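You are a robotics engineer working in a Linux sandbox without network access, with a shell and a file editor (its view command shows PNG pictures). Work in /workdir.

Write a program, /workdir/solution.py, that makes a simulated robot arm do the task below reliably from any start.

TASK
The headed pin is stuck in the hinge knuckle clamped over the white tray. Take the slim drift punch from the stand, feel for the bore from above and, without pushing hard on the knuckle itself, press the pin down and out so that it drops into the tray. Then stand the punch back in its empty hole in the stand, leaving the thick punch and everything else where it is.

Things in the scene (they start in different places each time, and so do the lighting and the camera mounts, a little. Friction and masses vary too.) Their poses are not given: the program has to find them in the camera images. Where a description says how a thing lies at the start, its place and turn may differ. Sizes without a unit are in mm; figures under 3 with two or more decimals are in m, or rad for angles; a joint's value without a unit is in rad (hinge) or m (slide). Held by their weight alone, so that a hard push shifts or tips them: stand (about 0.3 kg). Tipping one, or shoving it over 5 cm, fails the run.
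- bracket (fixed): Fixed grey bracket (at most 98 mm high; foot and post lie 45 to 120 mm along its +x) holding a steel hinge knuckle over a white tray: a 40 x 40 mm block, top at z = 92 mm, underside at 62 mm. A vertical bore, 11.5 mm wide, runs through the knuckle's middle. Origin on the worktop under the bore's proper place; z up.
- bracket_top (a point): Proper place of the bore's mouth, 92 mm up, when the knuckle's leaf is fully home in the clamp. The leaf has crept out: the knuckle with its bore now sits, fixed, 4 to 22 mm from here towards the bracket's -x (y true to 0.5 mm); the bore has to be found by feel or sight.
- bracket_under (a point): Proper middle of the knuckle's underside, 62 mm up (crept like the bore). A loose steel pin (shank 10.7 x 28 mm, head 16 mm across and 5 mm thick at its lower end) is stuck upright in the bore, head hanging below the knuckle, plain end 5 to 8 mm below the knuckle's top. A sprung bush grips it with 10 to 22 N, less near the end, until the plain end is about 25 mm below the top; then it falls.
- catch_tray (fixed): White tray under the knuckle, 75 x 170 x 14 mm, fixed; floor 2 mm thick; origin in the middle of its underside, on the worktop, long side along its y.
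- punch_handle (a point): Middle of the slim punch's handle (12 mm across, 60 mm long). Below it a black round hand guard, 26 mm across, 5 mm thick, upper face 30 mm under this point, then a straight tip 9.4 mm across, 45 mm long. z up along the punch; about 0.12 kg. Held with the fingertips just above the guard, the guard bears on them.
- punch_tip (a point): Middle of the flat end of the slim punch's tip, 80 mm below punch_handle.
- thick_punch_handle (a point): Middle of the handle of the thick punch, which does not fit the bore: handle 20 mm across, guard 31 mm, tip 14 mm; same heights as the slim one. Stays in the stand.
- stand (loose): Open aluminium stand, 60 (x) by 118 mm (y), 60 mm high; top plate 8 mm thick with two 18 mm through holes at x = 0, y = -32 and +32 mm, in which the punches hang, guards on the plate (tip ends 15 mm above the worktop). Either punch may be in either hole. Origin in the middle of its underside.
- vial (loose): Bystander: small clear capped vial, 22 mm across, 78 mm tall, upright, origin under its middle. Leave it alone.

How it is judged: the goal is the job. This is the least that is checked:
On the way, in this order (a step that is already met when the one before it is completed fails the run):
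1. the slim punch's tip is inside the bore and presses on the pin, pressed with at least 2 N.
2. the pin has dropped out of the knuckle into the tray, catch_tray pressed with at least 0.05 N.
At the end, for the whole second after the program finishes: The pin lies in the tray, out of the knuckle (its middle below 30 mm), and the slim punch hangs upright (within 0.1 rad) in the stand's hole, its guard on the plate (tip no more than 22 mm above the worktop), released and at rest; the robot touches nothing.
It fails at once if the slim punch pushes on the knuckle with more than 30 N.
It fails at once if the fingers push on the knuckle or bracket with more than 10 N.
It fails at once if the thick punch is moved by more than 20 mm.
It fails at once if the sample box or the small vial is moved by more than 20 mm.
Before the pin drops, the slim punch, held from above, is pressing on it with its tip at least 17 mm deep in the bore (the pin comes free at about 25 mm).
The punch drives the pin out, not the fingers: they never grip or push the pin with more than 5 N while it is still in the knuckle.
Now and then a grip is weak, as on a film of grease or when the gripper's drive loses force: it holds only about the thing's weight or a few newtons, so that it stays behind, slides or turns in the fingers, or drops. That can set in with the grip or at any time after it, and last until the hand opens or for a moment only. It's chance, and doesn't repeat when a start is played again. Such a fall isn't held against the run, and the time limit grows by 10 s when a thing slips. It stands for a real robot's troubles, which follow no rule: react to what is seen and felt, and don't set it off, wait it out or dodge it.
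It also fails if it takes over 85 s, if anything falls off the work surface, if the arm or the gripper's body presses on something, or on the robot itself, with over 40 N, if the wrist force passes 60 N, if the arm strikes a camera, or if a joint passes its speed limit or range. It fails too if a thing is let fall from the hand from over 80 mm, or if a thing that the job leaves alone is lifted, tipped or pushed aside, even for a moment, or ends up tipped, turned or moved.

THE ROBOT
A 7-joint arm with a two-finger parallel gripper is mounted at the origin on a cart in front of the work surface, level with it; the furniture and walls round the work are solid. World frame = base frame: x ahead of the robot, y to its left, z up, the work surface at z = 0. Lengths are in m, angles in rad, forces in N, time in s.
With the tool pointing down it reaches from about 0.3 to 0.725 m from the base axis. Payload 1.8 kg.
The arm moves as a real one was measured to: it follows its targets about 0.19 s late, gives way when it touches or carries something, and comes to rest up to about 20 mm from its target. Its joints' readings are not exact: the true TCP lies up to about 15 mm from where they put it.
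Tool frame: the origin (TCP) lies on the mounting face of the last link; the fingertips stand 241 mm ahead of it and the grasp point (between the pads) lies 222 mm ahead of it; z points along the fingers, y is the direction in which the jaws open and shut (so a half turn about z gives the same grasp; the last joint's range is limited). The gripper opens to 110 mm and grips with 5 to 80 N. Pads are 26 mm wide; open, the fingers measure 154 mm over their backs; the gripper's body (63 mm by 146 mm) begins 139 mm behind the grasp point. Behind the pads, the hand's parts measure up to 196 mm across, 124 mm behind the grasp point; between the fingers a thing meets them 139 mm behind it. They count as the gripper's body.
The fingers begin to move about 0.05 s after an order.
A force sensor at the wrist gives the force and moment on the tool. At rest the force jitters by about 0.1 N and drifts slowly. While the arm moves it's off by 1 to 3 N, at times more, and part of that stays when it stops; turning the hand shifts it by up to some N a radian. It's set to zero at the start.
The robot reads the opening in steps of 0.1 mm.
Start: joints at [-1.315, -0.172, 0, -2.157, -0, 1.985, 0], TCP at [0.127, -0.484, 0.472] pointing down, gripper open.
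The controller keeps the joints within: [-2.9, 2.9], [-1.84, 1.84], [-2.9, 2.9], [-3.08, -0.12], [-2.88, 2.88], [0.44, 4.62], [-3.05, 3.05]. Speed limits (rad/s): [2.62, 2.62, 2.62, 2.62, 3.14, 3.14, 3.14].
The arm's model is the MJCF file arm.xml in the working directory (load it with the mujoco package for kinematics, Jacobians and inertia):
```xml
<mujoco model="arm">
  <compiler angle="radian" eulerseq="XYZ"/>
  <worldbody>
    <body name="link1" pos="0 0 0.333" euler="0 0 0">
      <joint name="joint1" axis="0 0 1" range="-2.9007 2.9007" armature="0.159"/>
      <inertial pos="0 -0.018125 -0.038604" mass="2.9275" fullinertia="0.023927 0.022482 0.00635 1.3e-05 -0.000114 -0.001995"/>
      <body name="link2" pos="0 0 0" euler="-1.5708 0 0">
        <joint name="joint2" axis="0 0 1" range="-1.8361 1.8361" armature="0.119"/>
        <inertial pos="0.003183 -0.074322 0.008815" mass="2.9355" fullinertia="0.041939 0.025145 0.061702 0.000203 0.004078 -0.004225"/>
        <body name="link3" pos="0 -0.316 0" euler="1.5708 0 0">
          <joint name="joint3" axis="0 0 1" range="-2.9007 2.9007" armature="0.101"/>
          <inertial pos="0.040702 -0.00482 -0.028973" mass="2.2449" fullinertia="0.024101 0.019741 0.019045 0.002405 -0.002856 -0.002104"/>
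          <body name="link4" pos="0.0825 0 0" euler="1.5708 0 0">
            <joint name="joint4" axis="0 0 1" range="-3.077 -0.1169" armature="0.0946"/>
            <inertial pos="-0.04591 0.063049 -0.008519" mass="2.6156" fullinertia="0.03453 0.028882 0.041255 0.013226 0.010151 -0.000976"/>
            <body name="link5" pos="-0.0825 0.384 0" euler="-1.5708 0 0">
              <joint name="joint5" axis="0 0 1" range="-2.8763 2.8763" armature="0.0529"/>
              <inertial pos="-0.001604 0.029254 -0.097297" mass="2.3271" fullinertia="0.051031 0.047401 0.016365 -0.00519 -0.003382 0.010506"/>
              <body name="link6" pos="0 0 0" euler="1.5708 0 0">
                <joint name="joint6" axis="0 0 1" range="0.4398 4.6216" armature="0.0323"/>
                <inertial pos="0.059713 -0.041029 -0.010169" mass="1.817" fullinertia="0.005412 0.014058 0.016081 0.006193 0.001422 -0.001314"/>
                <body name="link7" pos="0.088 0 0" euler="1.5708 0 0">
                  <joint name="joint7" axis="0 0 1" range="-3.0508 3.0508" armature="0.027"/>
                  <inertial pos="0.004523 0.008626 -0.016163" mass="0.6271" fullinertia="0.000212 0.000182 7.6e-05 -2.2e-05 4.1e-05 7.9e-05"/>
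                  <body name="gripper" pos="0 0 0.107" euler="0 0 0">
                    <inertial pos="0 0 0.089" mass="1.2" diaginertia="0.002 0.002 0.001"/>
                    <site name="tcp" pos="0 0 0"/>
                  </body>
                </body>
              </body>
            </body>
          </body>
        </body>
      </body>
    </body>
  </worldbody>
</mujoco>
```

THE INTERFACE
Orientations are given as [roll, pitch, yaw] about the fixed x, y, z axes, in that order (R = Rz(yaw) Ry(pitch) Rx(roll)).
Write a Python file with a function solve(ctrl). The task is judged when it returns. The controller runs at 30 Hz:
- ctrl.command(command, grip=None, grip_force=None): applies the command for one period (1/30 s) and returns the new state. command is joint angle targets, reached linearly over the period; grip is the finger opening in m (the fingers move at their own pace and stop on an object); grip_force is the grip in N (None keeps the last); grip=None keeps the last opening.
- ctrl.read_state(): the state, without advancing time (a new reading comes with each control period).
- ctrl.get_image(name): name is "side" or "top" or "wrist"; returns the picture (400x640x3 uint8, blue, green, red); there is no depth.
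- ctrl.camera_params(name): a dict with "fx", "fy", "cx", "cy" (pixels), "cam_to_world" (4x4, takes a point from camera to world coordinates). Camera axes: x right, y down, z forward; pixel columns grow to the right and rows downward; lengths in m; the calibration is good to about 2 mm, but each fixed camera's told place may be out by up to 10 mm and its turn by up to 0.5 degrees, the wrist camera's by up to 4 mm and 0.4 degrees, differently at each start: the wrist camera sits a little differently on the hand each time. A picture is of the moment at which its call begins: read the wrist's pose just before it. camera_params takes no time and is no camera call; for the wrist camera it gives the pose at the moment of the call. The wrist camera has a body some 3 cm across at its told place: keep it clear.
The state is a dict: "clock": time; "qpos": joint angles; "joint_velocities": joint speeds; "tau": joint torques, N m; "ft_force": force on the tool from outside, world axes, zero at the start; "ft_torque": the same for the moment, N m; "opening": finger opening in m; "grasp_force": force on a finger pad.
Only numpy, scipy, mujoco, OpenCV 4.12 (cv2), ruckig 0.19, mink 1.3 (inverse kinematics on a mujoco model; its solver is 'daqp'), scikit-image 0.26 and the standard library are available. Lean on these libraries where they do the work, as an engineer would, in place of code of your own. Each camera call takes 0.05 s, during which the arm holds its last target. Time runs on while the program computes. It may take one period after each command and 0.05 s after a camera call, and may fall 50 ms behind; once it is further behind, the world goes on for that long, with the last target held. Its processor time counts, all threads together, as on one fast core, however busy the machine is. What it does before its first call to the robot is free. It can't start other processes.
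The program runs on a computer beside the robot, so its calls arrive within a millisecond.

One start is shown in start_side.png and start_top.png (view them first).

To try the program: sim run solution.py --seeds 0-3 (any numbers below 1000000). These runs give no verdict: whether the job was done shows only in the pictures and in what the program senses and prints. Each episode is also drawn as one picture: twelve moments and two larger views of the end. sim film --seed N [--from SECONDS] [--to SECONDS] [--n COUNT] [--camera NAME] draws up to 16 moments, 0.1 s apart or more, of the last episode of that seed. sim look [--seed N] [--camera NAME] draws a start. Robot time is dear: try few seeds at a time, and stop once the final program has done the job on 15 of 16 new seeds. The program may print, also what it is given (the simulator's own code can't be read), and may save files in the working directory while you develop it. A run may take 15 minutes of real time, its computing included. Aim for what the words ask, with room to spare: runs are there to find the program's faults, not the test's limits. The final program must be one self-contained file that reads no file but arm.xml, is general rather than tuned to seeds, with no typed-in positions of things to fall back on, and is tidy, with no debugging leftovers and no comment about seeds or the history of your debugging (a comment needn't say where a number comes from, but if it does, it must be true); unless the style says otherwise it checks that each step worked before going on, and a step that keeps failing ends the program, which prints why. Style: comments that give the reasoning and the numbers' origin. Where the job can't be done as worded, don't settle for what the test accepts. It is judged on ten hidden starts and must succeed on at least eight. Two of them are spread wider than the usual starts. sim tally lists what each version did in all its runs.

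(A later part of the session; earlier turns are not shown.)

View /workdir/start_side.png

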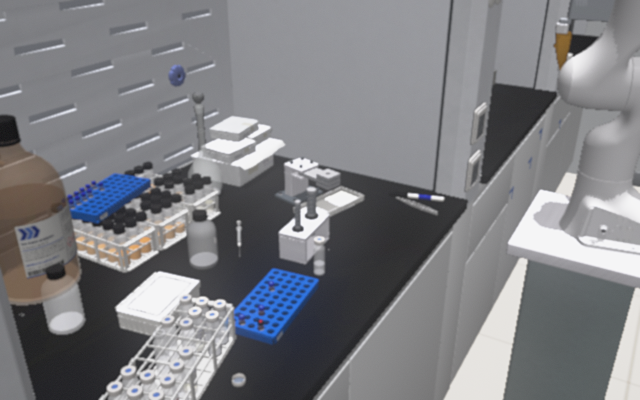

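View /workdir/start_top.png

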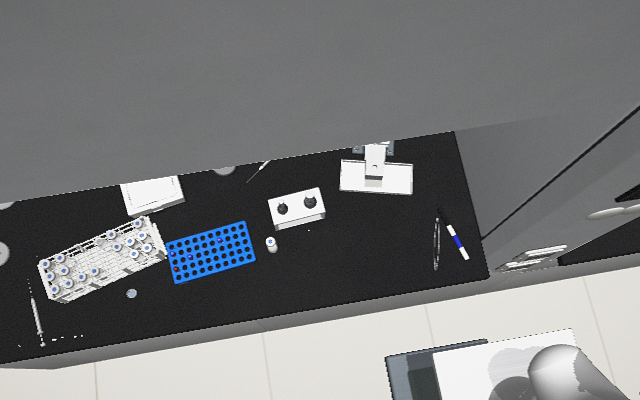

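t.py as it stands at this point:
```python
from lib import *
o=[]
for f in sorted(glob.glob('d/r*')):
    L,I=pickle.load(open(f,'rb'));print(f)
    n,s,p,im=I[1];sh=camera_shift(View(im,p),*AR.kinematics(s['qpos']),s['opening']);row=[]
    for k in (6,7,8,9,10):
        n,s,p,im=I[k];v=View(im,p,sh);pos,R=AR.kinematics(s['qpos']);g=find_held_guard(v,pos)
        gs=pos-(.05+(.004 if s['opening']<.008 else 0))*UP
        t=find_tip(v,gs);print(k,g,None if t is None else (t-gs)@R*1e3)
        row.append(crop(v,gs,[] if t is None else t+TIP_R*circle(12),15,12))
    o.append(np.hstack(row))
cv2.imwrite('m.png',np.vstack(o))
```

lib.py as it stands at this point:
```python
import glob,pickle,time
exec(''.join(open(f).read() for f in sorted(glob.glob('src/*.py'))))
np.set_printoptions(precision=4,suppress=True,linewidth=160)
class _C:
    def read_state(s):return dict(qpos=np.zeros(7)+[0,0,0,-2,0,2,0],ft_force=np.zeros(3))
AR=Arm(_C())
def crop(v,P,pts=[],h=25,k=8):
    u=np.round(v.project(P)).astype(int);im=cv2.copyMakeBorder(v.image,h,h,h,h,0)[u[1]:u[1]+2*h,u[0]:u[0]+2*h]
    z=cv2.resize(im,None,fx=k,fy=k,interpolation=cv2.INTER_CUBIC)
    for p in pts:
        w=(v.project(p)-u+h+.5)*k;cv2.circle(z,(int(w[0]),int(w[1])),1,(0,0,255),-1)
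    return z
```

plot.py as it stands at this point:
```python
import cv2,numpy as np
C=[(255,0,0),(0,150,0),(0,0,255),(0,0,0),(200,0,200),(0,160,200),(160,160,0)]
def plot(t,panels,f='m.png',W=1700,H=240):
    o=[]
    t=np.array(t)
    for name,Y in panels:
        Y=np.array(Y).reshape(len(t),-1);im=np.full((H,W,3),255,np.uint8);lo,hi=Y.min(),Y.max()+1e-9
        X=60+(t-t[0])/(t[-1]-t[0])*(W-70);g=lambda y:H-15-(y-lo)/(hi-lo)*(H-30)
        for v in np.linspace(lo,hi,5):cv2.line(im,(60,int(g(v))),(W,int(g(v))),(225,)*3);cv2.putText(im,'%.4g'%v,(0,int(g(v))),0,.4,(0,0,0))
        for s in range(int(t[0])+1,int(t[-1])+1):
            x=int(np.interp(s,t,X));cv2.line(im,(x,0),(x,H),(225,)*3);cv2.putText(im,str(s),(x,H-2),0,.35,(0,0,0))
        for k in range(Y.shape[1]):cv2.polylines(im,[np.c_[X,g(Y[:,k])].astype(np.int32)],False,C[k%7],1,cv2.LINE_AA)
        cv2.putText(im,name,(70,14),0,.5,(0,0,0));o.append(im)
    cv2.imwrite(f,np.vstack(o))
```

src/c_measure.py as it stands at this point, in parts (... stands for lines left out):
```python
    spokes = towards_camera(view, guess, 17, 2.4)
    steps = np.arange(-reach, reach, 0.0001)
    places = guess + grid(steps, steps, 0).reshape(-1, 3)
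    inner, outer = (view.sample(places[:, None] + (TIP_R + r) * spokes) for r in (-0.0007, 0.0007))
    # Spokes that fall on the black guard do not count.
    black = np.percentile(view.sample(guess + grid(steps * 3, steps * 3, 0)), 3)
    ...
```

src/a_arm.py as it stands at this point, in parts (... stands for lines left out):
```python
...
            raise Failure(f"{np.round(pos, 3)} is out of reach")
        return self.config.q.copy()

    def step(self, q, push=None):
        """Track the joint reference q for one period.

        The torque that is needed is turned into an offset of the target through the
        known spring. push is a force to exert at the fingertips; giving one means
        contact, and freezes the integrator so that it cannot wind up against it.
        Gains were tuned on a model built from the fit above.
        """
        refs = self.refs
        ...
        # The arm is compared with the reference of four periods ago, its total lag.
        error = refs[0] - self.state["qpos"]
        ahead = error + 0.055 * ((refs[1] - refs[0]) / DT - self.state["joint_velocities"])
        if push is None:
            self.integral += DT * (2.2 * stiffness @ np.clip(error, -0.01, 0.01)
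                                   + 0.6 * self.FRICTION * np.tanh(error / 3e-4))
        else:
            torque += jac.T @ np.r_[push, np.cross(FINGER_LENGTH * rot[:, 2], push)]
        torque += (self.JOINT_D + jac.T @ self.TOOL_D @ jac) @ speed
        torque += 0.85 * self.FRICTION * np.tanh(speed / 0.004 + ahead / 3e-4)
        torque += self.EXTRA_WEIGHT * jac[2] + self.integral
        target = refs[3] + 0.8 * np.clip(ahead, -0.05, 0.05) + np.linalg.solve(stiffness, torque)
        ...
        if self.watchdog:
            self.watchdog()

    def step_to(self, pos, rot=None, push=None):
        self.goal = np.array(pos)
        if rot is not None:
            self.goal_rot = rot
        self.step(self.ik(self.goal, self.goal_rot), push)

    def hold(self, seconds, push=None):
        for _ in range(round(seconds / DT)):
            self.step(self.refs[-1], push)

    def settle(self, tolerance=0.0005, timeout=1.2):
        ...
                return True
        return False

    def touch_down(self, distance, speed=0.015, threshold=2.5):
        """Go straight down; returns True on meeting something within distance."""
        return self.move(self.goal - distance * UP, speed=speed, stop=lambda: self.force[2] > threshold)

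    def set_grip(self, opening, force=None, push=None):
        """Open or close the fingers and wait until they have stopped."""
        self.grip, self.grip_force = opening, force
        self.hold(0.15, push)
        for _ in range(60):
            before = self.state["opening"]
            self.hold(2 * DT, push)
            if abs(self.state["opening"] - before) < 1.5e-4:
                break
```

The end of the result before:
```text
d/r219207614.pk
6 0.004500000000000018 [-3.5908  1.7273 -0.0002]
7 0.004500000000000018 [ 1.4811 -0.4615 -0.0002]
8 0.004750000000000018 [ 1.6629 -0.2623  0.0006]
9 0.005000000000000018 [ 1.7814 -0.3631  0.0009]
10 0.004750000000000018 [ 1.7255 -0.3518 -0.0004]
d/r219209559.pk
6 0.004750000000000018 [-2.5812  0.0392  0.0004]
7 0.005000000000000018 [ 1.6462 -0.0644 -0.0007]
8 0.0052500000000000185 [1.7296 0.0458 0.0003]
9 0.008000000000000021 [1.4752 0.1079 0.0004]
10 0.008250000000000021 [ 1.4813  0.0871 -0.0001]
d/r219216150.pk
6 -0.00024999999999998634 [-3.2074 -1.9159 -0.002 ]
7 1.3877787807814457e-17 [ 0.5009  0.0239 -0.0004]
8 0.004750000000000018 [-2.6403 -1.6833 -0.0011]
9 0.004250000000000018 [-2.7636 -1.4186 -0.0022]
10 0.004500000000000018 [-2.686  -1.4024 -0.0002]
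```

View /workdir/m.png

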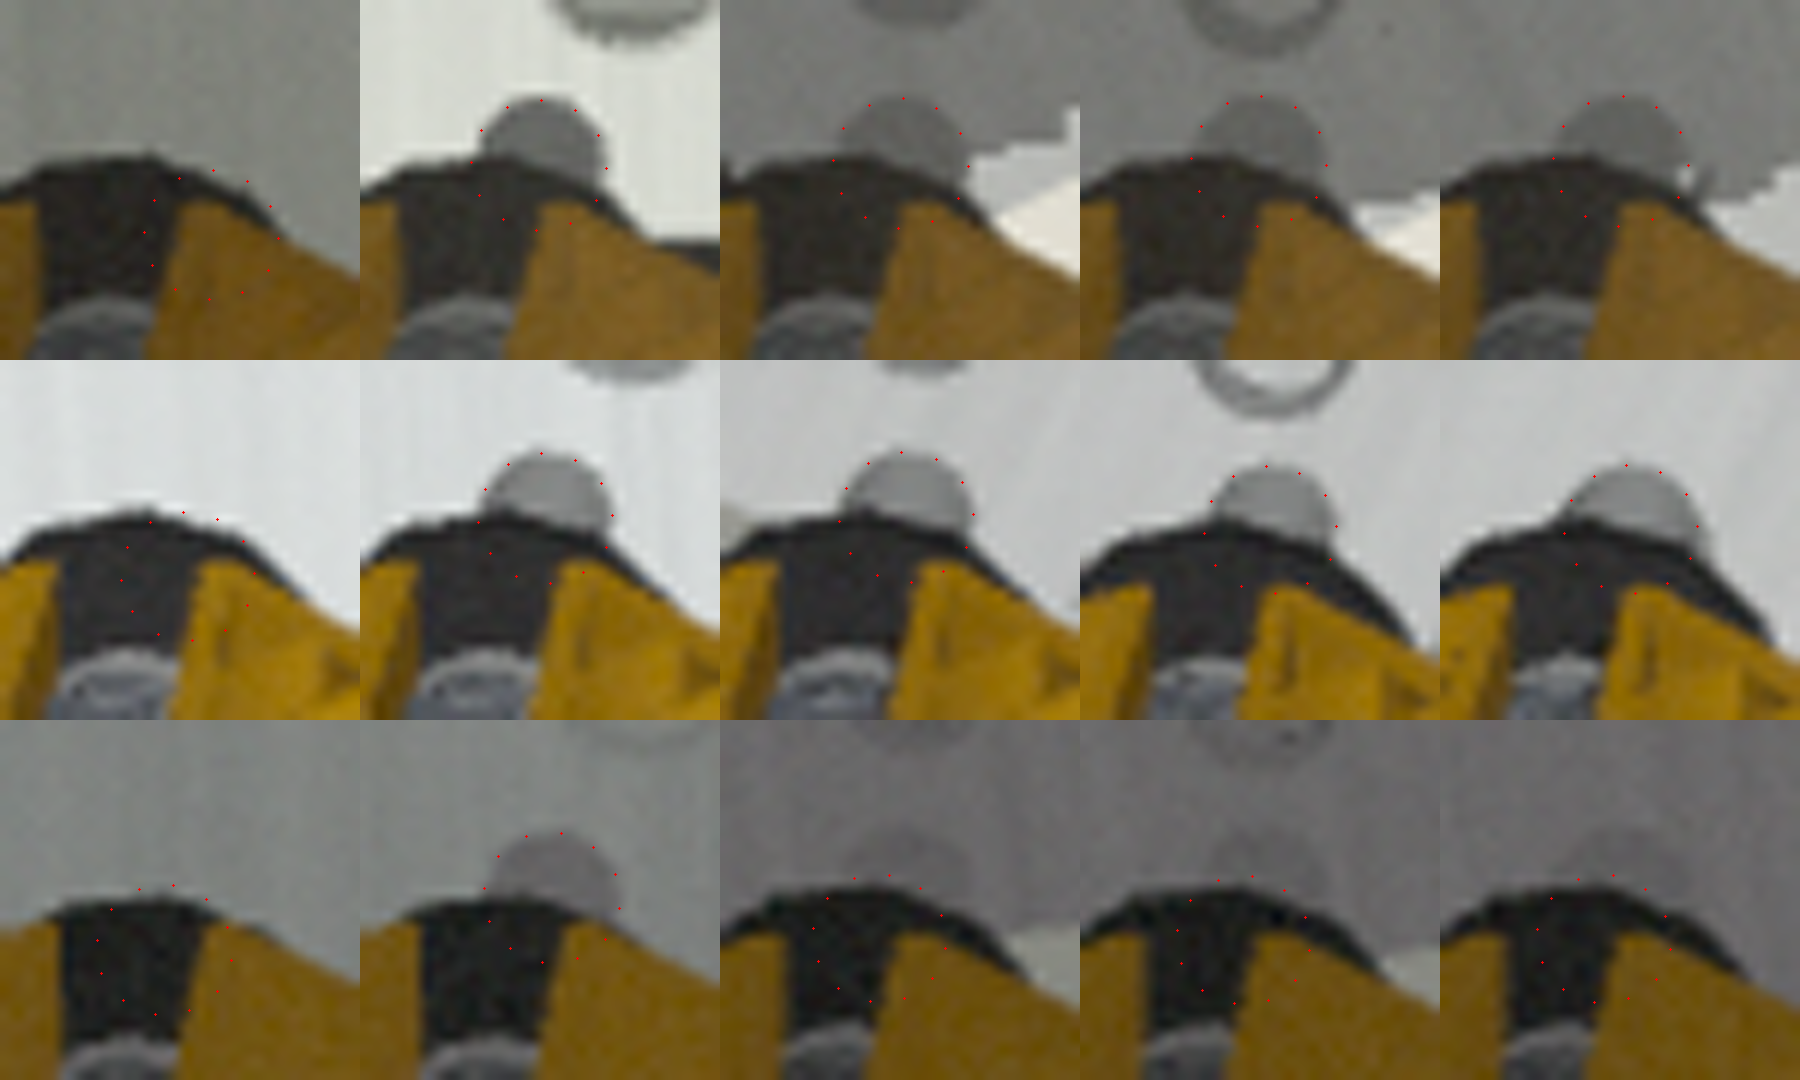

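```bash
cd /workdir; python - <<'E'
s=open('src/c_measure.py').read()
i=s.index("    inner, outer = (view.sample(places[:, None] + (TIP_R")
s=s[:i]+'''    inner, outer = (places[:, None] + (TIP_R + r) * spokes for r in (-0.0007, 0.0007))
    # Spokes on or next to the black guard do not count.
    black = np.percentile(view.sample(guess + grid(steps * 3, steps * 3, 0)), 3)
    clear = view.sample(inner, cv2.erode(view.grey, np.ones((3, 3)))) > black + 35
    contrast = np.log((view.sample(outer) + 10) / (view.sample(inner) + 10))
    score = (np.tanh(contrast / 0.15) * clear).mean(axis=1)
    return places[score > 0.95 * score.max()].mean(axis=0) if score.max() > 0.3 else None
'''
open('src/c_measure.py','w').write(s)
s=open('src/a_arm.py').read()
s=s.replace("def step(self, q, push=None):","def step(self, q, push=0.0, integrate=True):")
s=s.replace('''push is a force to exert at the fingertips; giving one means
        contact, and freezes the integrator so that it cannot wind up against it.
''','''push is a downward force to exert at the fingertips. The integrator
        is to be frozen when something blocks the way, or it would wind up against it.
''')
s=s.replace("        if push is None:\n","        if integrate:\n")
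s=s.replace('''        else:
            torque += jac.T @ np.r_[push, np.cross(FINGER_LENGTH * rot[:, 2], push)]
''','''        torque -= push * jac.T @ np.r_[UP, np.cross(FINGER_LENGTH * rot[:, 2], UP)]
''')
s=s.replace("def step_to(self, pos, rot=None, push=None):","def step_to(self, pos, rot=None, push=0.0, integrate=True):")
s=s.replace("self.goal_rot), push)","self.goal_rot), push, integrate)")
s=s.replace("def hold(self, seconds, push=None):","def hold(self, seconds, integrate=True):").replace("self.step(self.refs[-1], push)","self.step(self.refs[-1], integrate=integrate)")
s=s.replace("force=None, push=None):","force=None):").replace("0.15, push)","0.15, integrate=False)").replace("2 * DT, push)","2 * DT, integrate=False)")
s=s.replace('''    def touch_down(self, distance, speed=0.015, threshold=2.5):
        """Go straight down; returns True on meeting something within distance."""
        return self.move(self.goal - distance * UP, speed=speed, stop=lambda: self.force[2] > threshold)
''','''    def touch_down(self, distance, speed=0.012):
        """Go straight down; returns True on meeting something within distance.

        At this speed the force reading wanders by less than 1 N, so 2 N is a contact.
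        """
        return self.move(self.goal - distance * UP, speed=speed, stop=lambda: self.force[2] > 2.0)
''')
open('src/a_arm.py','w').write(s)
E
python t.py
cat > src/d_job.py <<'E'


class Slipped(Exception):
    """The punch has moved too far in the fingers and must be gripped afresh."""


class Dropped(Exception):
    """The fingers have closed on nothing."""


class Job:
    GRIP_FORCE = 50.0
    SEATED_LENGTH = GUARD_THICKNESS + TIP_LENGTH  # fingertips to tip, guard against them
    ALL_YAWS = np.radians(np.arange(-90, 90, 6))

    def __init__(self, ctrl):
        self.ctrl = ctrl
        self.arm = Arm(ctrl)
        self.camera_shift = np.zeros(3)
        self.stand = self.stand_yaw = self.hole = self.hole_side = None
        self.bore = self.bore_yaw = None
        self.pin_out = False
        # The punch in the hand: its tip in the tool frame, from between the fingertips,
        # and how far it has slid since it was gripped.
        self.tip, self.slide, self.guard_when_gripped = None, 0.0, None
        self.grip_disturbed = False

    def say(self, text):
        print(f"[{self.arm.state['clock']:5.1f} s] {text}")

    # ---- looking

    def look(self, camera="wrist"):
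        params = self.ctrl.camera_params(camera)
        return View(self.ctrl.get_image(camera), params, self.camera_shift * (camera == "wrist"))

    def camera_offset(self):
        """From the fingertips to the wrist camera, in the tool frame."""
        pos, rot = self.arm.pose()
        return (np.array(self.ctrl.camera_params("wrist")["cam_to_world"])[:3, 3] - pos) @ rot

    def look_down_on(self, spot, height, rot=None):
        """Picture from straight above spot, where side faces do not blur the outlines."""
        rot = self.arm.goal_rot if rot is None else rot
        self.arm.move(np.r_[(spot - rot @ self.camera_offset())[:2], height], rot)
        self.arm.settle(0.002)
        return self.look()

    def enter_hood(self):
        """Swing round the hood's side wall, which begins 0.28 m ahead of the base."""
        arm = self.arm
        # Folded like this the hand is 0.14 m from the base axis and its camera 0.23 m.
        folded = np.array([-1.29, 0, -2.52, 0, 1.23, 0])
        arm.move_joints(np.r_[arm.refs[-1][0], folded])
        arm.move_joints(np.r_[0.9, folded])
        # From here the wrist camera sees the reachable part of the hood's floor, and the
        # arm stays under the sash (about 0.75 m up, judged from the top camera).
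        elbow_up = np.array([0.6, 0, 0, -2.2, 0, 2.0, 0.6])
        arm.move_joints(arm.ik(np.array([0.49, 0.28, 0.27]), pointing_down(0), elbow_up))
        arm.settle(0.002)

    def survey(self):
        """Find the stand and the bore."""
        arm = self.arm
        score, self.stand, self.stand_yaw = find_pattern(
            self.look("top"), STAND_TOP, stand_pattern, self.ALL_YAWS)
        if score < 0.35:
            raise Failure("the stand is not in the top camera's picture")
        self.enter_hood()
        self.camera_shift = camera_shift(self.look(), *arm.pose(), arm.state["opening"])
        # The sash can hide the bracket from the top camera, so the wrist camera finds it.
        score, tray, yaw = find_pattern(self.look(), TRAY_TOP, tray_pattern, self.ALL_YAWS)
        if score < 0.45:
            raise Failure("the tray is not in the wrist camera's picture")
        # One hand yaw for the whole job: jaws across the stand, clear of the thick punch,
        # and the camera on the side away from the wall.
        rot = pointing_down(self.stand_yaw + np.pi / 2)
        self.locate_bore(tray, yaw, rot)

    def locate_bore(self, tray, yaw, rot):
        # A second and third try see the knuckle from elsewhere, with other shadows.
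        for aside in (0.0, 0.025, -0.025):
            view = self.look_down_on(tray + aside * rot[:, 0], 0.16, rot)
            _, tray, yaw = find_pattern(view, TRAY_TOP, tray_pattern, yaw + np.radians([-6, -3, 0, 3, 6]), tray)
            rim, self.bore_yaw, share = fit_rectangle(view, TRAY_SIZE, tray, yaw)
            self.bore, score = find_bore(view, rim + (KNUCKLE_TOP - TRAY_TOP) * UP, self.bore_yaw, 0.03)
            self.say(f"bore at {self.bore.round(4)} (tray fit {share:.2f}, ring {score:.2f})")
            if share > 0.5 and score > 0.3:
                return
        raise Failure("the bore cannot be made out")

    def locate_stand(self, height=0.16):
        """Measure the stand from above; returns the picture."""
        for _ in range(3):
            view = self.look_down_on(self.stand, height)
            yaws = self.stand_yaw + np.radians([-12, -6, 0, 6, 12])
            _, place, yaw = find_pattern(view, STAND_TOP, stand_pattern, yaws, self.stand)
            self.stand, self.stand_yaw, share = fit_rectangle(view, STAND_SIZE, place, yaw)
            if share > 0.6 and np.linalg.norm((view.origin - self.stand)[:2]) < STAND_SIZE[0] / 2:
                return view
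        raise Failure("the stand cannot be made out")

    def hole_at(self, side):
        return self.stand + rot_z(self.stand_yaw) @ [0, side * HOLE_OFFSET, 0]

    def slim_guard_on(self, view, mouth):
        """Middle of the upper face of the slim punch's guard if it lies on mouth, else None."""
        centre, radius, share = fit_guard(view, mouth + GUARD_THICKNESS / 2 * UP)
        if share > 0.5 and abs(radius - SLIM_GUARD_R) < (THICK_GUARD_R - SLIM_GUARD_R) / 2:
            return centre + GUARD_THICKNESS / 2 * UP
        return None

    def find_slim_punch(self):
        for height in (0.16, 0.19):
            view = self.locate_stand(height)
            sides = [side for side in (-1, 1) if self.slim_guard_on(view, self.hole_at(side)) is not None]
            if len(sides) == 1:
                self.hole_side = sides[0]
                self.hole = self.hole_at(self.hole_side)
                return self.slim_guard_on(view, self.hole)
        raise Failure("cannot tell which punch is the slim one")

    # ---- holding the punch

    @property
    def carry_height(self):
        """The tip then clears the thick punch by 40 mm, and the bracket even if the whole handle slides."""
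        return self.stand[2] + GUARD_THICKNESS + HANDLE_LENGTH + self.SEATED_LENGTH + 0.04

    def rise(self, height, speed=0.15):
        if height > self.arm.goal[2] + 0.001:
            self.arm.move(np.r_[self.arm.goal[:2], height], speed=speed)

    def watch_grip(self):
        """Runs every period while the punch is held."""
        state = self.arm.state
        # The pads give, so that the 12 mm handle reads 7 to 9 mm when gripped.
        if state["opening"] < 0.003:
            self.arm.watchdog = None
            raise Dropped
        if state["grasp_force"] < 0.7 * self.GRIP_FORCE and not self.grip_disturbed:
            self.grip_disturbed = True
            self.say(f"the grip has weakened to {state['grasp_force']:.0f} N")

    def grip_is_weak(self):
        return self.arm.state["grasp_force"] < 0.7 * self.GRIP_FORCE

    def let_go(self):
        self.arm.watchdog = None
        self.arm.set_grip(0.04)

    def pick(self, guard):
        """Grip the upright punch with the fingertips just above its guard."""
        arm = self.arm
        arm.grip = 0.04
        clear = guard[2] + HANDLE_LENGTH + 0.02
        self.rise(clear)
        arm.move(np.r_[guard[:2], arm.goal[2]])
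        arm.move(np.r_[guard[:2], clear])
        arm.settle(0.001)
        # Seen from nearly the gripping pose, most of the joint readings' error drops out.
        closer = self.slim_guard_on(self.look(), guard - GUARD_THICKNESS * UP)
        if closer is not None:
            guard = closer
        arm.move(guard + 0.01 * UP, speed=0.12)
        # At 17 mm the fingers clear the handle but land on the guard, which gives its height.
        arm.set_grip(0.017)
        arm.settle()
        arm.tare()
        if not arm.touch_down(0.018):
            raise Failure("the fingertips did not meet the punch's guard")
        arm.move(arm.goal + 0.0005 * UP)
        arm.settle()
        for _ in range(3):
            arm.set_grip(0.0, self.GRIP_FORCE)
            if arm.state["opening"] > 0.003 and not self.grip_is_weak():
                break
            self.say("poor grip, closing again")
            self.let_go()
        else:
            raise Failure("cannot get a grip on the punch")
        self.tip, self.slide, self.grip_disturbed = np.array([0, 0, self.SEATED_LENGTH + 0.0005]), 0.0, False
        self.guard_when_gripped = find_held_guard(self.look(), arm.pos) or 0.0
        # What the guard seems to be too low by is really an offset towards the camera.
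        offset = self.camera_offset()
        self.tip[0] = self.guard_when_gripped * (offset[0] - SLIM_GUARD_R) / -offset[2]
        arm.watchdog = self.watch_grip
        self.say("punch gripped")

    def inspect_punch(self, view):
        """Update where the punch is in the hand."""
        pos, rot = self.arm.pose()
        guard = find_held_guard(view, pos)
        if guard is not None:
            slide = guard - self.guard_when_gripped
            self.tip[2] += slide - self.slide
            self.slide = slide
        tip = find_tip(view, pos + rot @ self.tip)
        if tip is not None:
            self.tip[:2] = ((tip - pos) @ rot)[:2]
        self.say(f"in hand: slide {self.slide*1e3:.1f} tip {self.tip*1e3} seen {guard is not None} {tip is not None}")  # DEV

    def carry_over(self, spot):
        """Carry the punch to where the camera sees it against the light surface at spot."""
        arm = self.arm
        self.rise(self.carry_height + max(self.slide, 0))
        sight = arm.goal_rot @ self.camera_offset()
        tip_drop = arm.goal[2] - self.SEATED_LENGTH - spot[2]
        arm.move(np.r_[(spot + sight * tip_drop / (sight[2] + self.SEATED_LENGTH))[:2], arm.goal[2]])
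        arm.settle(0.002)
        self.inspect_punch(self.look())

    def tip_to(self, place, speed=0.15):
        self.arm.move(place - self.arm.goal_rot @ self.tip, speed=speed)

    # ---- driving the pin out

    def check_grip(self):
        """With up to 8 mm of slide the guard still stays off the knuckle at full depth."""
        if not -0.005 < self.slide < 0.008 or self.grip_is_weak():
            raise Slipped

    def enter_bore(self):
        """Put the tip into the bore, on the pin. Returns the hand's height at the mouth, or None."""
        arm = self.arm
        # First touch the knuckle 13 mm behind the bore. Tip and bore are then on one level
        # and in one picture, so neither camera nor joint errors affect the step between them.
        behind = -0.013 * arm.goal_rot[:, 0]
        self.tip_to(self.bore + behind + 0.012 * UP)
        arm.settle(0.001)
        arm.tare()
        self.inspect_punch(self.look())
        self.check_grip()
        if not arm.touch_down(0.022):
            raise Failure("the knuckle is not where it was seen")
        arm.hold(0.2, integrate=False)
        view = self.look()
        self.inspect_punch(view)
        self.check_grip()
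        pos, rot = arm.pose()
        tip = pos + rot @ self.tip
        bore, score = find_bore(view, view.on_level(view.project(self.bore), tip[2]), self.bore_yaw, 0.003)
        self.say(f"level {1e3*(tip[2]-self.bore[2]):.1f} bore moved {(bore-self.bore)*1e3} score {score:.2f}")  # DEV
        if score < 0.2:
            bore = np.r_[self.bore[:2], tip[2]]
        bore = bore + DEV_OFFSET  # DEV
        self.grip_disturbed = False
        self.rise(pos[2] + 0.003)
        self.tip_to(bore + 0.003 * UP, speed=0.03)
        arm.settle(0.0003)
        arm.tare()
        arm.touch_down(0.014, speed=0.008)
        # The pin's end is at least 5 mm down.
        if pos[2] - arm.pos[2] < 0.003:
            self.say("on the rim, feeling for the bore")
            if self.feel_for_bore():
                arm.touch_down(0.01, speed=0.008)
        if pos[2] - arm.pos[2] < 0.003 or self.grip_disturbed:
            return None
        return pos[2]

    def feel_for_bore(self):
        """Slide the tip over the knuckle in a spiral until it sinks."""
        arm = self.arm
        centre = arm.pos
        # The tip has 2.1 mm of play in the bore, so turns 1.3 mm apart cannot miss it.
        # 5 N is enough to overcome the joints' friction, about 3 N at the tip.
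        pitch, speed, wanted = 0.0013, 0.005, 5.0
        angle, push, level = 0.0, 2.0, centre[2]
        while (radius := pitch * angle / (2 * np.pi)) < 0.0045:
            angle += speed * DT / max(radius, 0.001)
            push = np.clip(push + 2 * DT * (wanted - arm.force[2]), 0, 10)
            level += DT * (arm.pos[2] - level)
            arm.step_to([centre[0] + radius * np.cos(angle), centre[1] + radius * np.sin(angle), level], push=push)
            if arm.pos[2] < centre[2] - 0.0015 or np.linalg.norm(arm.force[:2]) > 10:
                break
        arm.give_up_lead()
        return arm.pos[2] < centre[2] - 0.0015

    def press_pin(self, mouth):
        """Drive the pin down; mouth is the hand's height with the tip at the bore's mouth."""
        arm = self.arm
        # The pin comes free at about 25 mm. If the punch has slid, the push may seat it again.
        bottom = mouth - 0.030 - max(self.slide, 0)
        load, peak, stalled = 0.0, 0.0, 0
        while arm.pos[2] > bottom:
            load += 0.4 * (arm.force[2] - load)
            peak = max(peak, load)
            # The pin needs at most 22 N; at 27 N it is something else that resists.
            stalled += load > 27
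            if stalled > 3 or arm.goal[2] < bottom - 0.0035:
                break
            # The felt load is fed forward and the reference leads by at most 4 mm, so there
            # is little stored in the arm's spring when the pin lets go. Sideways the hand yields.
            goal = arm.goal + np.r_[0.0004 * DT * arm.force[:2], 0]
            goal[2] = max(goal[2] - 0.009 * DT, arm.pos[2] - 0.004)
            arm.step_to(goal, push=np.clip(0.85 * load, 0, 24), integrate=False)
        depth = mouth - arm.pos[2]
        arm.give_up_lead()
        self.pin_out = arm.pos[2] < bottom + 0.002 and load < 4
        self.say(f"pressed {depth * 1000:.0f} mm deep with up to {peak:.0f} N, "
                 + ("the pin is out" if self.pin_out else "the pin is still in"))

    def drive_pin(self):
        self.carry_over(self.bore - 0.008 * self.arm.goal_rot[:, 0])
        self.check_grip()
        for _ in range(4):
            mouth = self.enter_bore()
            if mouth is not None:
                self.press_pin(mouth)
            if self.pin_out:
                return
            self.rise(self.bore[2] + self.tip[2] + 0.015, speed=0.06)
        raise Failure("the pin would not come out")

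    # ---- putting the punch back

    def put_back(self):
        """Hang the punch in its hole; returns the place of its guard."""
        arm = self.arm
        self.carry_over((self.hole + 2 * self.stand) / 3)
        # A punch can only turn across the pads, so that is the line along which to try.
        for aside in (0, -0.006, 0.006, -0.012, 0.012):
            self.tip_to(self.hole + aside * arm.goal_rot[:, 0] + (0.012 + 0.2 * abs(self.slide)) * UP)
            arm.settle(0.001)
            arm.tare()
            if not arm.touch_down(0.024 + 0.2 * abs(self.slide), speed=0.025):
                break
            self.say("the tip met the stand's plate")
            self.rise(arm.goal[2] + 0.012)
        else:
            raise Failure("cannot find the stand's hole with the punch")
        arm.move(arm.goal - 0.022 * UP, speed=0.04, stop=lambda: arm.force[2] > 3)
        if not arm.touch_down(0.03):
            self.say("the guard was not felt to land")
        self.let_go()
        self.rise(self.hole[2] + 0.1)
        guard = self.slim_guard_on(self.look(), self.hole)
        if guard is None:
            guard = self.slim_guard_on(self.locate_stand(), self.hole_at(self.hole_side))
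        if guard is None:
            raise Dropped
        return guard

    def find_dropped_punch(self):
        self.say("the punch is lost")
        self.let_go()
        self.rise(self.carry_height)
        places = sorted((self.hole, self.bore), key=lambda place: np.linalg.norm((place - self.arm.pos)[:2]))
        for place in places:
            guard = self.slim_guard_on(self.look_down_on(place, self.carry_height - 0.02), place)
            if guard is not None:
                return guard
        raise Failure("the punch is neither in the stand nor in the knuckle")

    def run(self):
        self.survey()
        guard = self.find_slim_punch()
        for _ in range(5):
            try:
                self.pick(guard)
                try:
                    if not self.pin_out:
                        self.drive_pin()
                except Slipped:
                    self.say("the punch has slipped, gripping it afresh in the stand")
                guard = self.put_back()
                if self.pin_out:
                    self.say("done: the pin is out and the punch is back in the stand")
                    return
            except Dropped:
                guard = self.find_dropped_punch()
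        raise Failure("the punch keeps slipping")


def solve(ctrl):
    job = Job(ctrl)
    try:
        job.run()
    except Failure as failure:
        job.say(f"giving up: {failure}")
E
cat > go.sh <<'E'
#!/bin/bash
# usage: go.sh seeds [extra dev file]
cd /workdir; mv d/r* d/old 2>/dev/null
(cat src/*.py; echo "DEV_OFFSET=np.zeros(3)"; [ -n "$2" ] && cat $2; cat dev.py) > run.py; sim run run.py --seeds $1 | grep -v drawn | sed 's/(forces smoothed.*limit)//'
E
chmod +x go.sh; ./go.sh 0-3
```

```text
d/r219207614.pk
6 0.004500000000000018 None
7 0.004500000000000018 [ 1.496  -0.4516 -0.0003]
8 0.004750000000000018 [ 1.701  -0.2612  0.0006]
9 0.005000000000000018 [ 1.8019 -0.3709  0.0009]
10 0.004750000000000018 [ 1.7383 -0.3574 -0.0004]
d/r219209559.pk
6 0.004750000000000018 None
7 0.005000000000000018 [ 1.6473 -0.0568 -0.0007]
8 0.0052500000000000185 [1.7479 0.039  0.0003]
9 0.008000000000000021 [1.4739 0.1356 0.0004]
10 0.008250000000000021 [ 1.5262  0.1055 -0.0001]
d/r219216150.pk
6 -0.00024999999999998634 None
7 1.3877787807814457e-17 [ 0.5132  0.0345 -0.0004]
8 0.004750000000000018 [0.8043 0.2663 0.0002]
9 0.004250000000000018 [0.8008 0.0721 0.0004]
10 0.004500000000000018 [ 0.8366 -0.0035  0.    ]
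seed 0: ran (38.33 s, 0.42 s of it while the program computed)
  peaks : {'wrist_N': 6.81, 'joint_speed': 0.55}
  printed:
    [  8.6 s] bore at [0.5749 0.2159 0.0951] (tray fit 0.91, ring 0.88)
    [ 15.8 s] punch gripped
    [ 19.0 s] in hand: slide 1.3 tip [ 3.5281  2.789  51.75  ] seen True True
    [ 20.3 s] in hand: slide 1.5 tip [ 1.4158 -0.4692 52.    ] seen True True
    [ 21.6 s] in hand: slide 1.5 tip [ 1.0827 -0.684  52.    ] seen True True
    [ 21.6 s] level 1.0 bore moved [0.6092 1.7207 0.9641] score 0.80
    [ 27.8 s] pressed 32 mm deep with up to 8 N, the pin is out
    [ 30.9 s] in hand: slide 1.3 tip [ 1.6041 -0.8789 51.75  ] seen True True
    [ 37.0 s] done: the pin is out and the punch is back in the stand
    log d/r219650499.pk
seed 1: ran (37.56 s, 0.62 s of it while the program computed)
  peaks : {'wrist_N': 8.47, 'joint_speed': 0.55}
  printed:
    [  8.3 s] bore at [0.5847 0.2    0.0957] (tray fit 0.92, ring 0.67)
    [ 15.6 s] punch gripped
    [ 18.8 s] in hand: slide -0.5 tip [ 1.8095 -0.2328 50.    ] seen True True
    [ 20.0 s] in hand: slide 0.3 tip [ 1.6984 -0.2953 50.75  ] seen True True
    [ 21.3 s] in hand: slide 0.5 tip [ 1.5448 -0.5724 51.    ] seen True True
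    [ 21.3 s] level 1.6 bore moved [0.1948 0.9205 1.5532] score 0.51
    [ 27.4 s] pressed 31 mm deep with up to 9 N, the pin is out
    [ 30.2 s] in hand: slide 0.3 tip [ 1.8964 -0.5856 50.75  ] seen True True
    [ 36.2 s] done: the pin is out and the punch is back in the stand
    log d/r219646638.pk
seed 2: ran (37.28 s, 0.58 s of it while the program computed)
  peaks : {'wrist_N': 8.47, 'joint_speed': 0.55}
  printed:
    [  8.7 s] bore at [0.5658 0.2981 0.0965] (tray fit 0.91, ring 0.88)
    [ 15.7 s] punch gripped
    [ 18.8 s] in hand: slide 0.5 tip [ 2.1546 -0.0354 51.    ] seen True True
    [ 20.0 s] in hand: slide 0.3 tip [ 1.5156 -0.2017 50.75  ] seen True True
    [ 21.4 s] in hand: slide 0.3 tip [ 1.5503 -0.2135 50.75  ] seen True True
    [ 21.4 s] level 1.2 bore moved [-0.1792  1.5784  1.17  ] score 0.89
    [ 27.0 s] pressed 30 mm deep with up to 10 N, the pin is out
    [ 29.7 s] in hand: slide 1.0 tip [ 1.7409 -0.1949 51.5   ] seen True True
    [ 35.8 s] done: the pin is out and the punch is back in the stand
    log d/r219644226.pk
seed 3: ran (37.16 s, 0.59 s of it while the program computed)
  peaks : {'wrist_N': 8.56, 'joint_speed': 0.55}
  printed:
    [  8.3 s] bore at [0.4908 0.2747 0.096 ] (tray fit 0.92, ring 0.89)
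    [ 15.7 s] punch gripped
    [ 18.7 s] in hand: slide 0.5 tip [ 0.7144  0.1826 51.    ] seen True True
    [ 19.9 s] in hand: slide 0.5 tip [ 0.3771  0.1823 51.    ] seen True True
    [ 21.3 s] in hand: slide 0.5 tip [ 0.3782 -0.0083 51.    ] seen True True
    [ 21.3 s] level 0.8 bore moved [0.1771 1.4776 0.817 ] score 0.35
    [ 26.9 s] pressed 31 mm deep with up to 9 N, the pin is out
    [ 29.6 s] in hand: slide 1.0 tip [ 0.9338 -0.2056 51.5   ] seen True True
    [ 35.7 s] done: the pin is out and the punch is back in the stand
    log d/r219644989.pk
4 run
```

View /workdir/pics/film_12_0.png

```bash
cd /workdir; ls -t pics | head -4; cat > t.py <<'E'
from lib import *
from plot import plot
P=[]
for j,f in enumerate(sorted(glob.glob('d/r*'))[:3]):
    L,I=pickle.load(open(f,'rb'))
    L=[l for l in L if 20<l[2]['clock']<28.3];t=[l[2]['clock'] for l in L];p=np.array([AR.kinematics(l[2]['qpos'])[0] for l in L])*1e3
    plot(t,[('F',[l[2]['ft_force'] for l in L]),('z',p[:,2].clip(0,160)),('xy',(p[:,:2]-p[150,:2]).clip(-3,3))],f'p{j}.png',H=170)
    P.append(cv2.imread(f'p{j}.png'))
cv2.imwrite('m2.png',np.vstack(P))
E
python t.py
```

View /workdir/m2.png

```text
The path /workdir/pics/film_12_0.png does not exist. Please provide a valid path.
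```

```text
film_15_3.png
film_15_2.png
film_15_1.png
film_15_0.png
```

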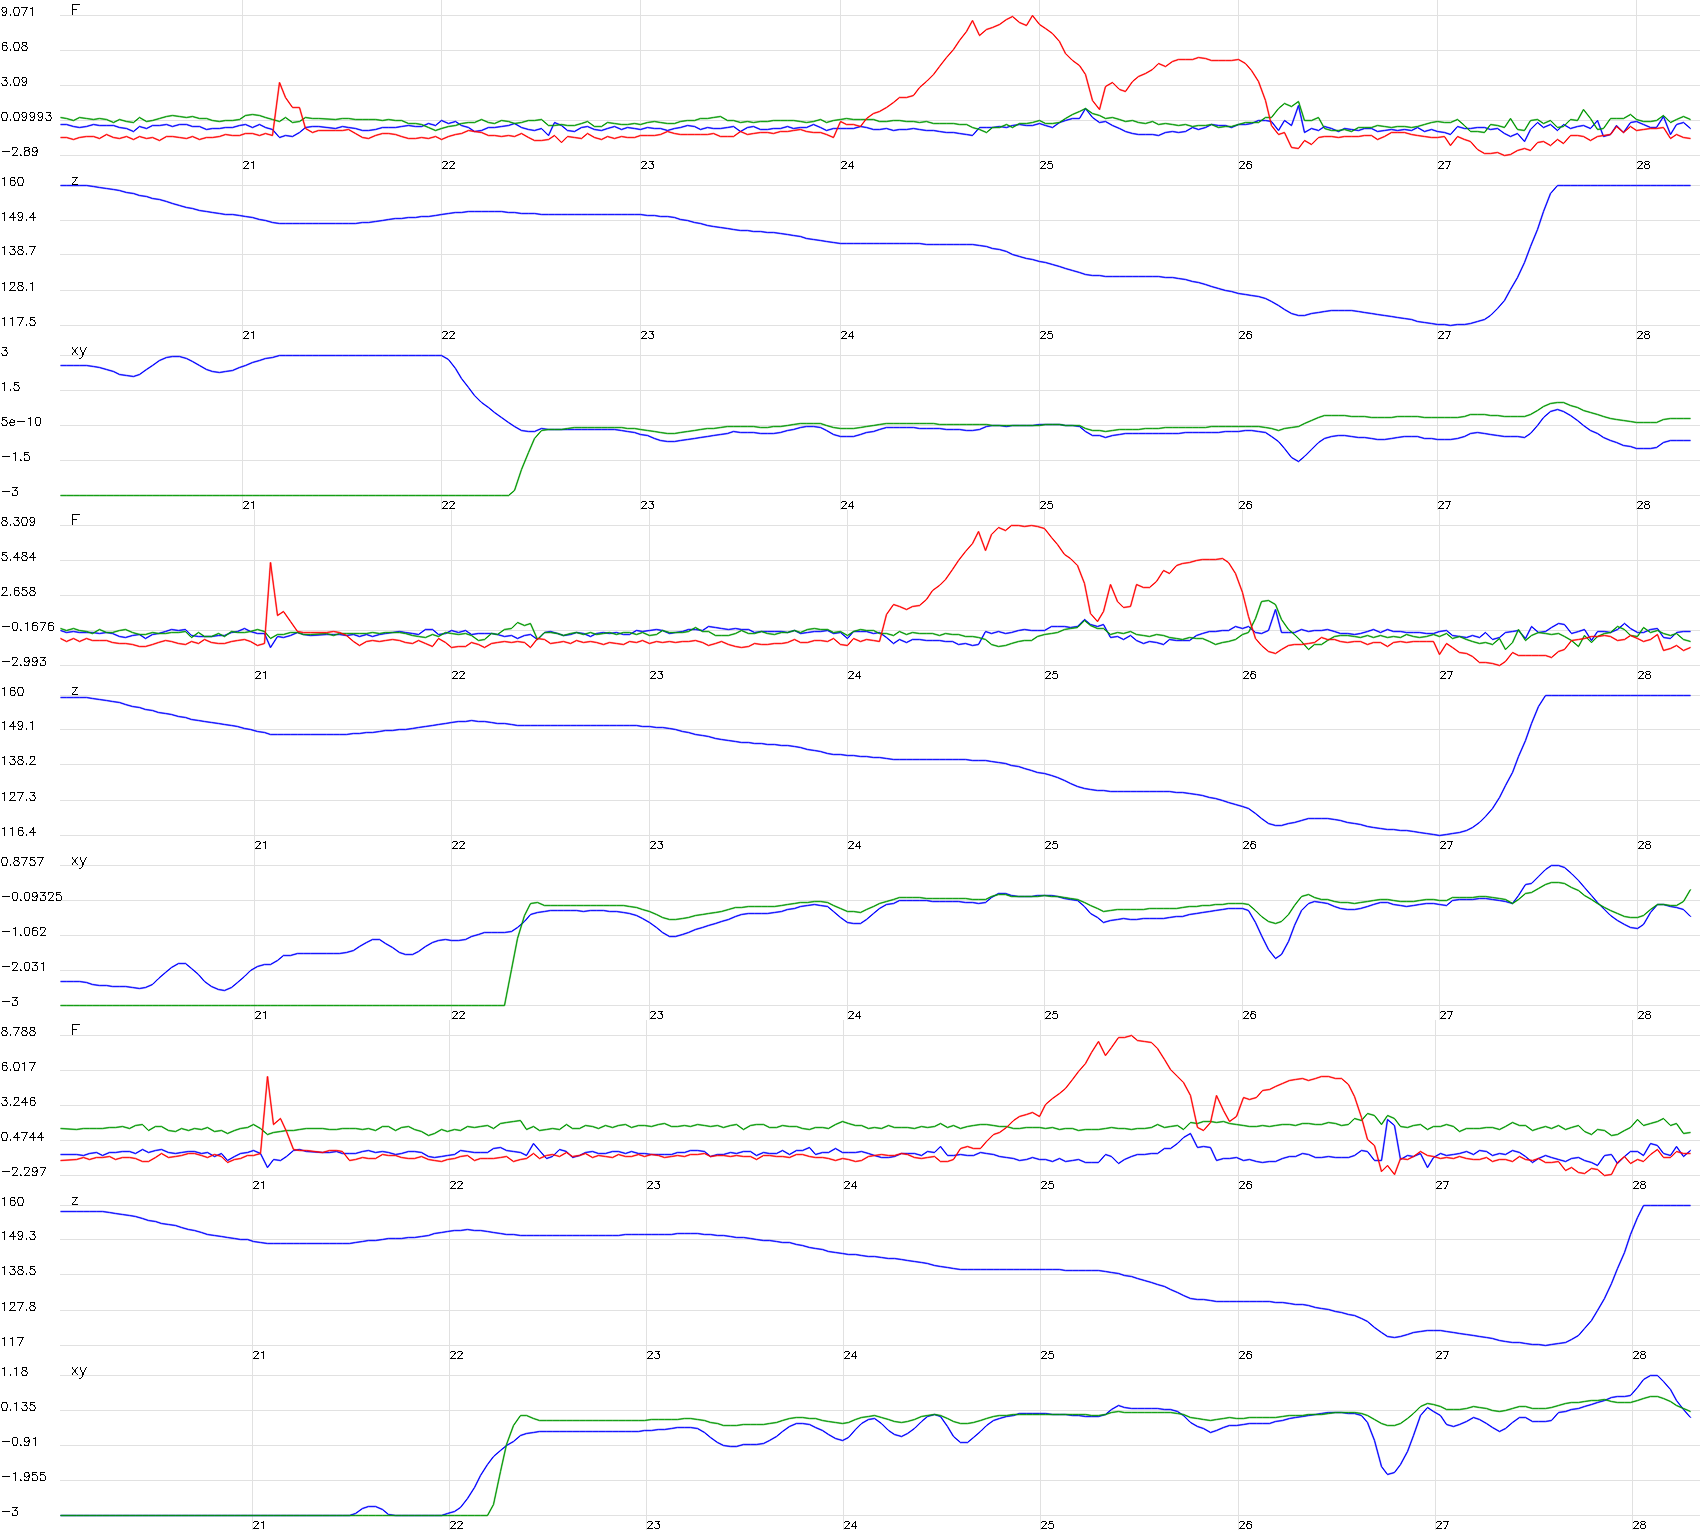

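View /workdir/pics/film_15_0.png

```bash
cd /workdir; sed -i 's/self.bore - 0.008 \* self.arm/self.bore - 0.015 * self.arm/' src/d_job.py; echo "
import time
_a=(time.time()*1e3)%6.283;DEV_OFFSET=0.0025*np.array([np.cos(_a),np.sin(_a),0]);print(DEV_OFFSET)" > x2.py; ./go.sh 10-15 x2.py
```

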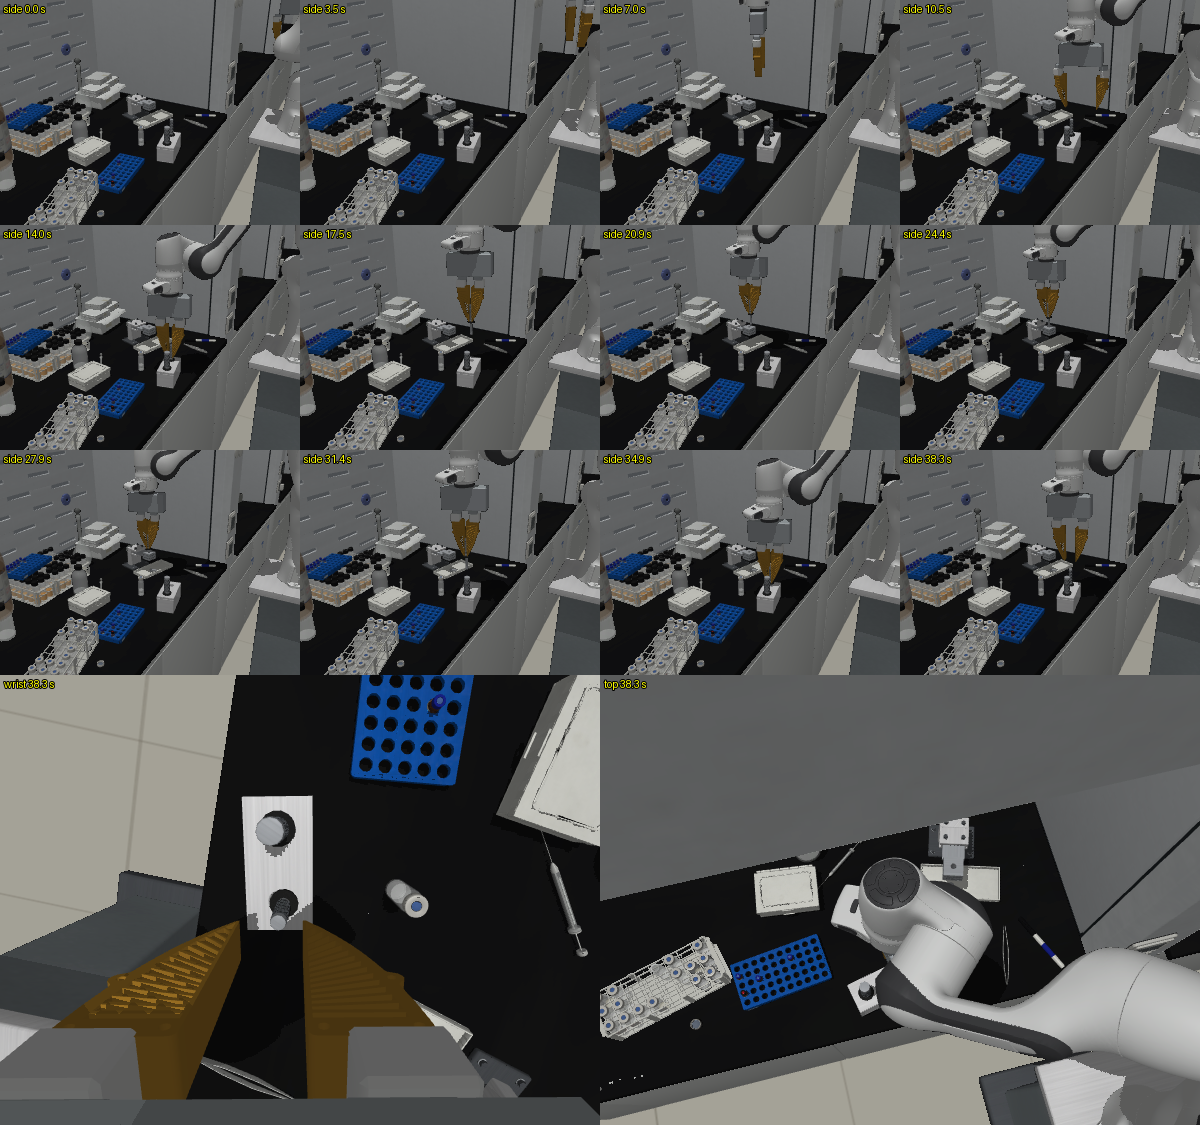

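```text
seed 10: ran (42.94 s, 0.68 s of it while the program computed)
  peaks : {'wrist_N': 8.96, 'joint_speed': 0.55}
  printed:
    [-0.00026494 -0.00248592  0.        ]
    [  8.4 s] bore at [0.6113 0.2115 0.096 ] (tray fit 0.92, ring 0.74)
    [ 15.7 s] punch gripped
    [ 18.8 s] in hand: slide 1.0 tip [ 0.0732 -0.2344 51.5   ] seen True True
    [ 20.0 s] in hand: slide 1.0 tip [ 0.2758 -0.1184 51.5   ] seen True True
    [ 21.4 s] in hand: slide 1.0 tip [ 0.1948 -0.1982 51.5   ] seen True True
    [ 21.4 s] level 1.0 bore moved [0.1315 1.2188 1.0337] score 0.41
    [ 24.0 s] on the rim, feeling for the bore
    [ 32.4 s] pressed 31 mm deep with up to 10 N, the pin is out
    [ 35.4 s] in hand: slide 1.8 tip [ 0.4168 -0.2746 52.25  ] seen True True
    [ 41.6 s] done: the pin is out and the punch is back in the stand
    log d/r219905870.pk
seed 11: stopped at 8.96 s: the arm or the gripper's body pressed on something with over 40 N (arm wrist2 on pier_1_c4) (8.96 s, 0.55 s of it while the program computed)
  peaks : {'wrist_N': 9.17, 'joint_speed': 0.55}
  printed:
    [2.49998424e-03 8.87629513e-06 0.00000000e+00]
seed 12: ran (42.12 s, 0.62 s of it while the program computed)
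  peaks : {'wrist_N': 8.45, 'joint_speed': 0.55}
  printed:
    [-0.00177424  0.00176127  0.        ]
    [  8.5 s] bore at [0.63   0.2853 0.0962] (tray fit 0.92, ring 0.84)
    [ 15.7 s] punch gripped
    [ 19.0 s] in hand: slide 0.8 tip [ 1.0069 -0.0213 51.25  ] seen True True
    [ 20.2 s] in hand: slide 0.8 tip [ 1.4593 -0.2233 51.25  ] seen True True
    [ 21.5 s] in hand: slide 1.0 tip [ 1.3927 -0.3252 51.5   ] seen True True
    [ 21.5 s] level 1.1 bore moved [-0.3238  0.9356  1.0682] score 0.55
    [ 24.2 s] on the rim, feeling for the bore
    [ 31.7 s] pressed 31 mm deep with up to 10 N, the pin is out
    [ 34.6 s] in hand: slide 1.3 tip [ 1.579  -0.4078 51.75  ] seen True True
    [ 40.8 s] done: the pin is out and the punch is back in the stand
    log d/r219908212.pk
seed 13: ran (57.9 s, 0.82 s of it while the program computed)
  peaks : {'wrist_N': 8.62, 'joint_speed': 0.55}
  printed:
    [-0.00087944 -0.00234021  0.        ]
    [  8.7 s] bore at [0.6208 0.2908 0.0958] (tray fit 0.82, ring 0.86)
    [ 16.3 s] punch gripped
    [ 16.4 s] the grip has weakened to 29 N
    [ 19.4 s] in hand: slide 0.5 tip [ 3.1129  2.8838 51.    ] seen True True
    [ 19.4 s] the punch has slipped, gripping it afresh in the stand
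    [ 21.1 s] in hand: slide 0.3 tip [ 1.4408  0.2731 50.75  ] seen True True
    [ 31.7 s] punch gripped
    [ 34.8 s] in hand: slide 0.3 tip [ 2.8308  2.3824 50.75  ] seen True True
    [ 36.0 s] in hand: slide 0.3 tip [ 2.1001  0.2885 50.75  ] seen True True
    [ 37.4 s] in hand: slide 0.3 tip [ 2.1078  0.3373 50.75  ] seen True True
    [ 37.4 s] level 1.8 bore moved [-0.205   1.2928  1.818 ] score 0.50
    [ 40.1 s] on the rim, feeling for the bore
    [ 47.8 s] pressed 30 mm deep with up to 10 N, the pin is out
    [ 50.5 s] in hand: slide 1.5 tip [ 2.7534  0.2385 52.    ] seen True True
    [ 56.5 s] done: the pin is out and the punch is back in the stand
    log d/r219971373.pk
seed 14: ran (42.61 s, 0.68 s of it while the program computed)
  peaks : {'wrist_N': 10.64, 'joint_speed': 0.55}
  printed:
    [ 0.00107017 -0.00225937  0.        ]
    [  8.4 s] bore at [0.6115 0.2225 0.0954] (tray fit 0.91, ring 0.75)
    [ 15.6 s] punch gripped
    [ 18.6 s] in hand: slide 0.3 tip [ 1.1676 -0.2019 50.75  ] seen True True
    [ 19.8 s] in hand: slide 0.5 tip [ 1.1724 -0.4197 51.    ] seen True True
    [ 21.1 s] in hand: slide 0.5 tip [ 1.3122 -0.4178 51.    ] seen True True
    [ 21.1 s] level 2.1 bore moved [0.4376 1.4387 2.0852] score 0.50
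    [ 23.8 s] on the rim, feeling for the bore
    [ 32.7 s] pressed 31 mm deep with up to 11 N, the pin is out
    [ 35.2 s] in hand: slide 0.8 tip [ 1.2648 -0.3073 51.25  ] seen True True
    [ 41.3 s] done: the pin is out and the punch is back in the stand
    log d/r219948003.pk
seed 15: ran (36.79 s, 0.46 s of it while the program computed)
  peaks : {'wrist_N': 6.02, 'joint_speed': 0.55}
  printed:
    [0.00241353 0.00065182 0.        ]
    [  8.3 s] bore at [0.5372 0.1915 0.0948] (tray fit 0.91, ring 0.85)
    [ 15.1 s] punch gripped
    [ 18.1 s] in hand: slide -0.5 tip [ 2.1204  0.199  50.    ] seen True True
    [ 19.3 s] in hand: slide -0.5 tip [ 2.0899 -0.0077 50.    ] seen True True
    [ 20.5 s] in hand: slide 0.3 tip [ 1.8547 -0.0935 50.75  ] seen True True
    [ 20.5 s] level 2.2 bore moved [-0.0622  1.0719  2.2417] score 0.64
    [ 22.5 s] on the rim, feeling for the bore
    [ 26.7 s] pressed 30 mm deep with up to 7 N, the pin is out
    [ 29.3 s] in hand: slide 0.3 tip [ 2.2683 -0.136  50.75  ] seen True True
    [ 35.4 s] done: the pin is out and the punch is back in the stand
    log d/r220041360.pk
6 run
```

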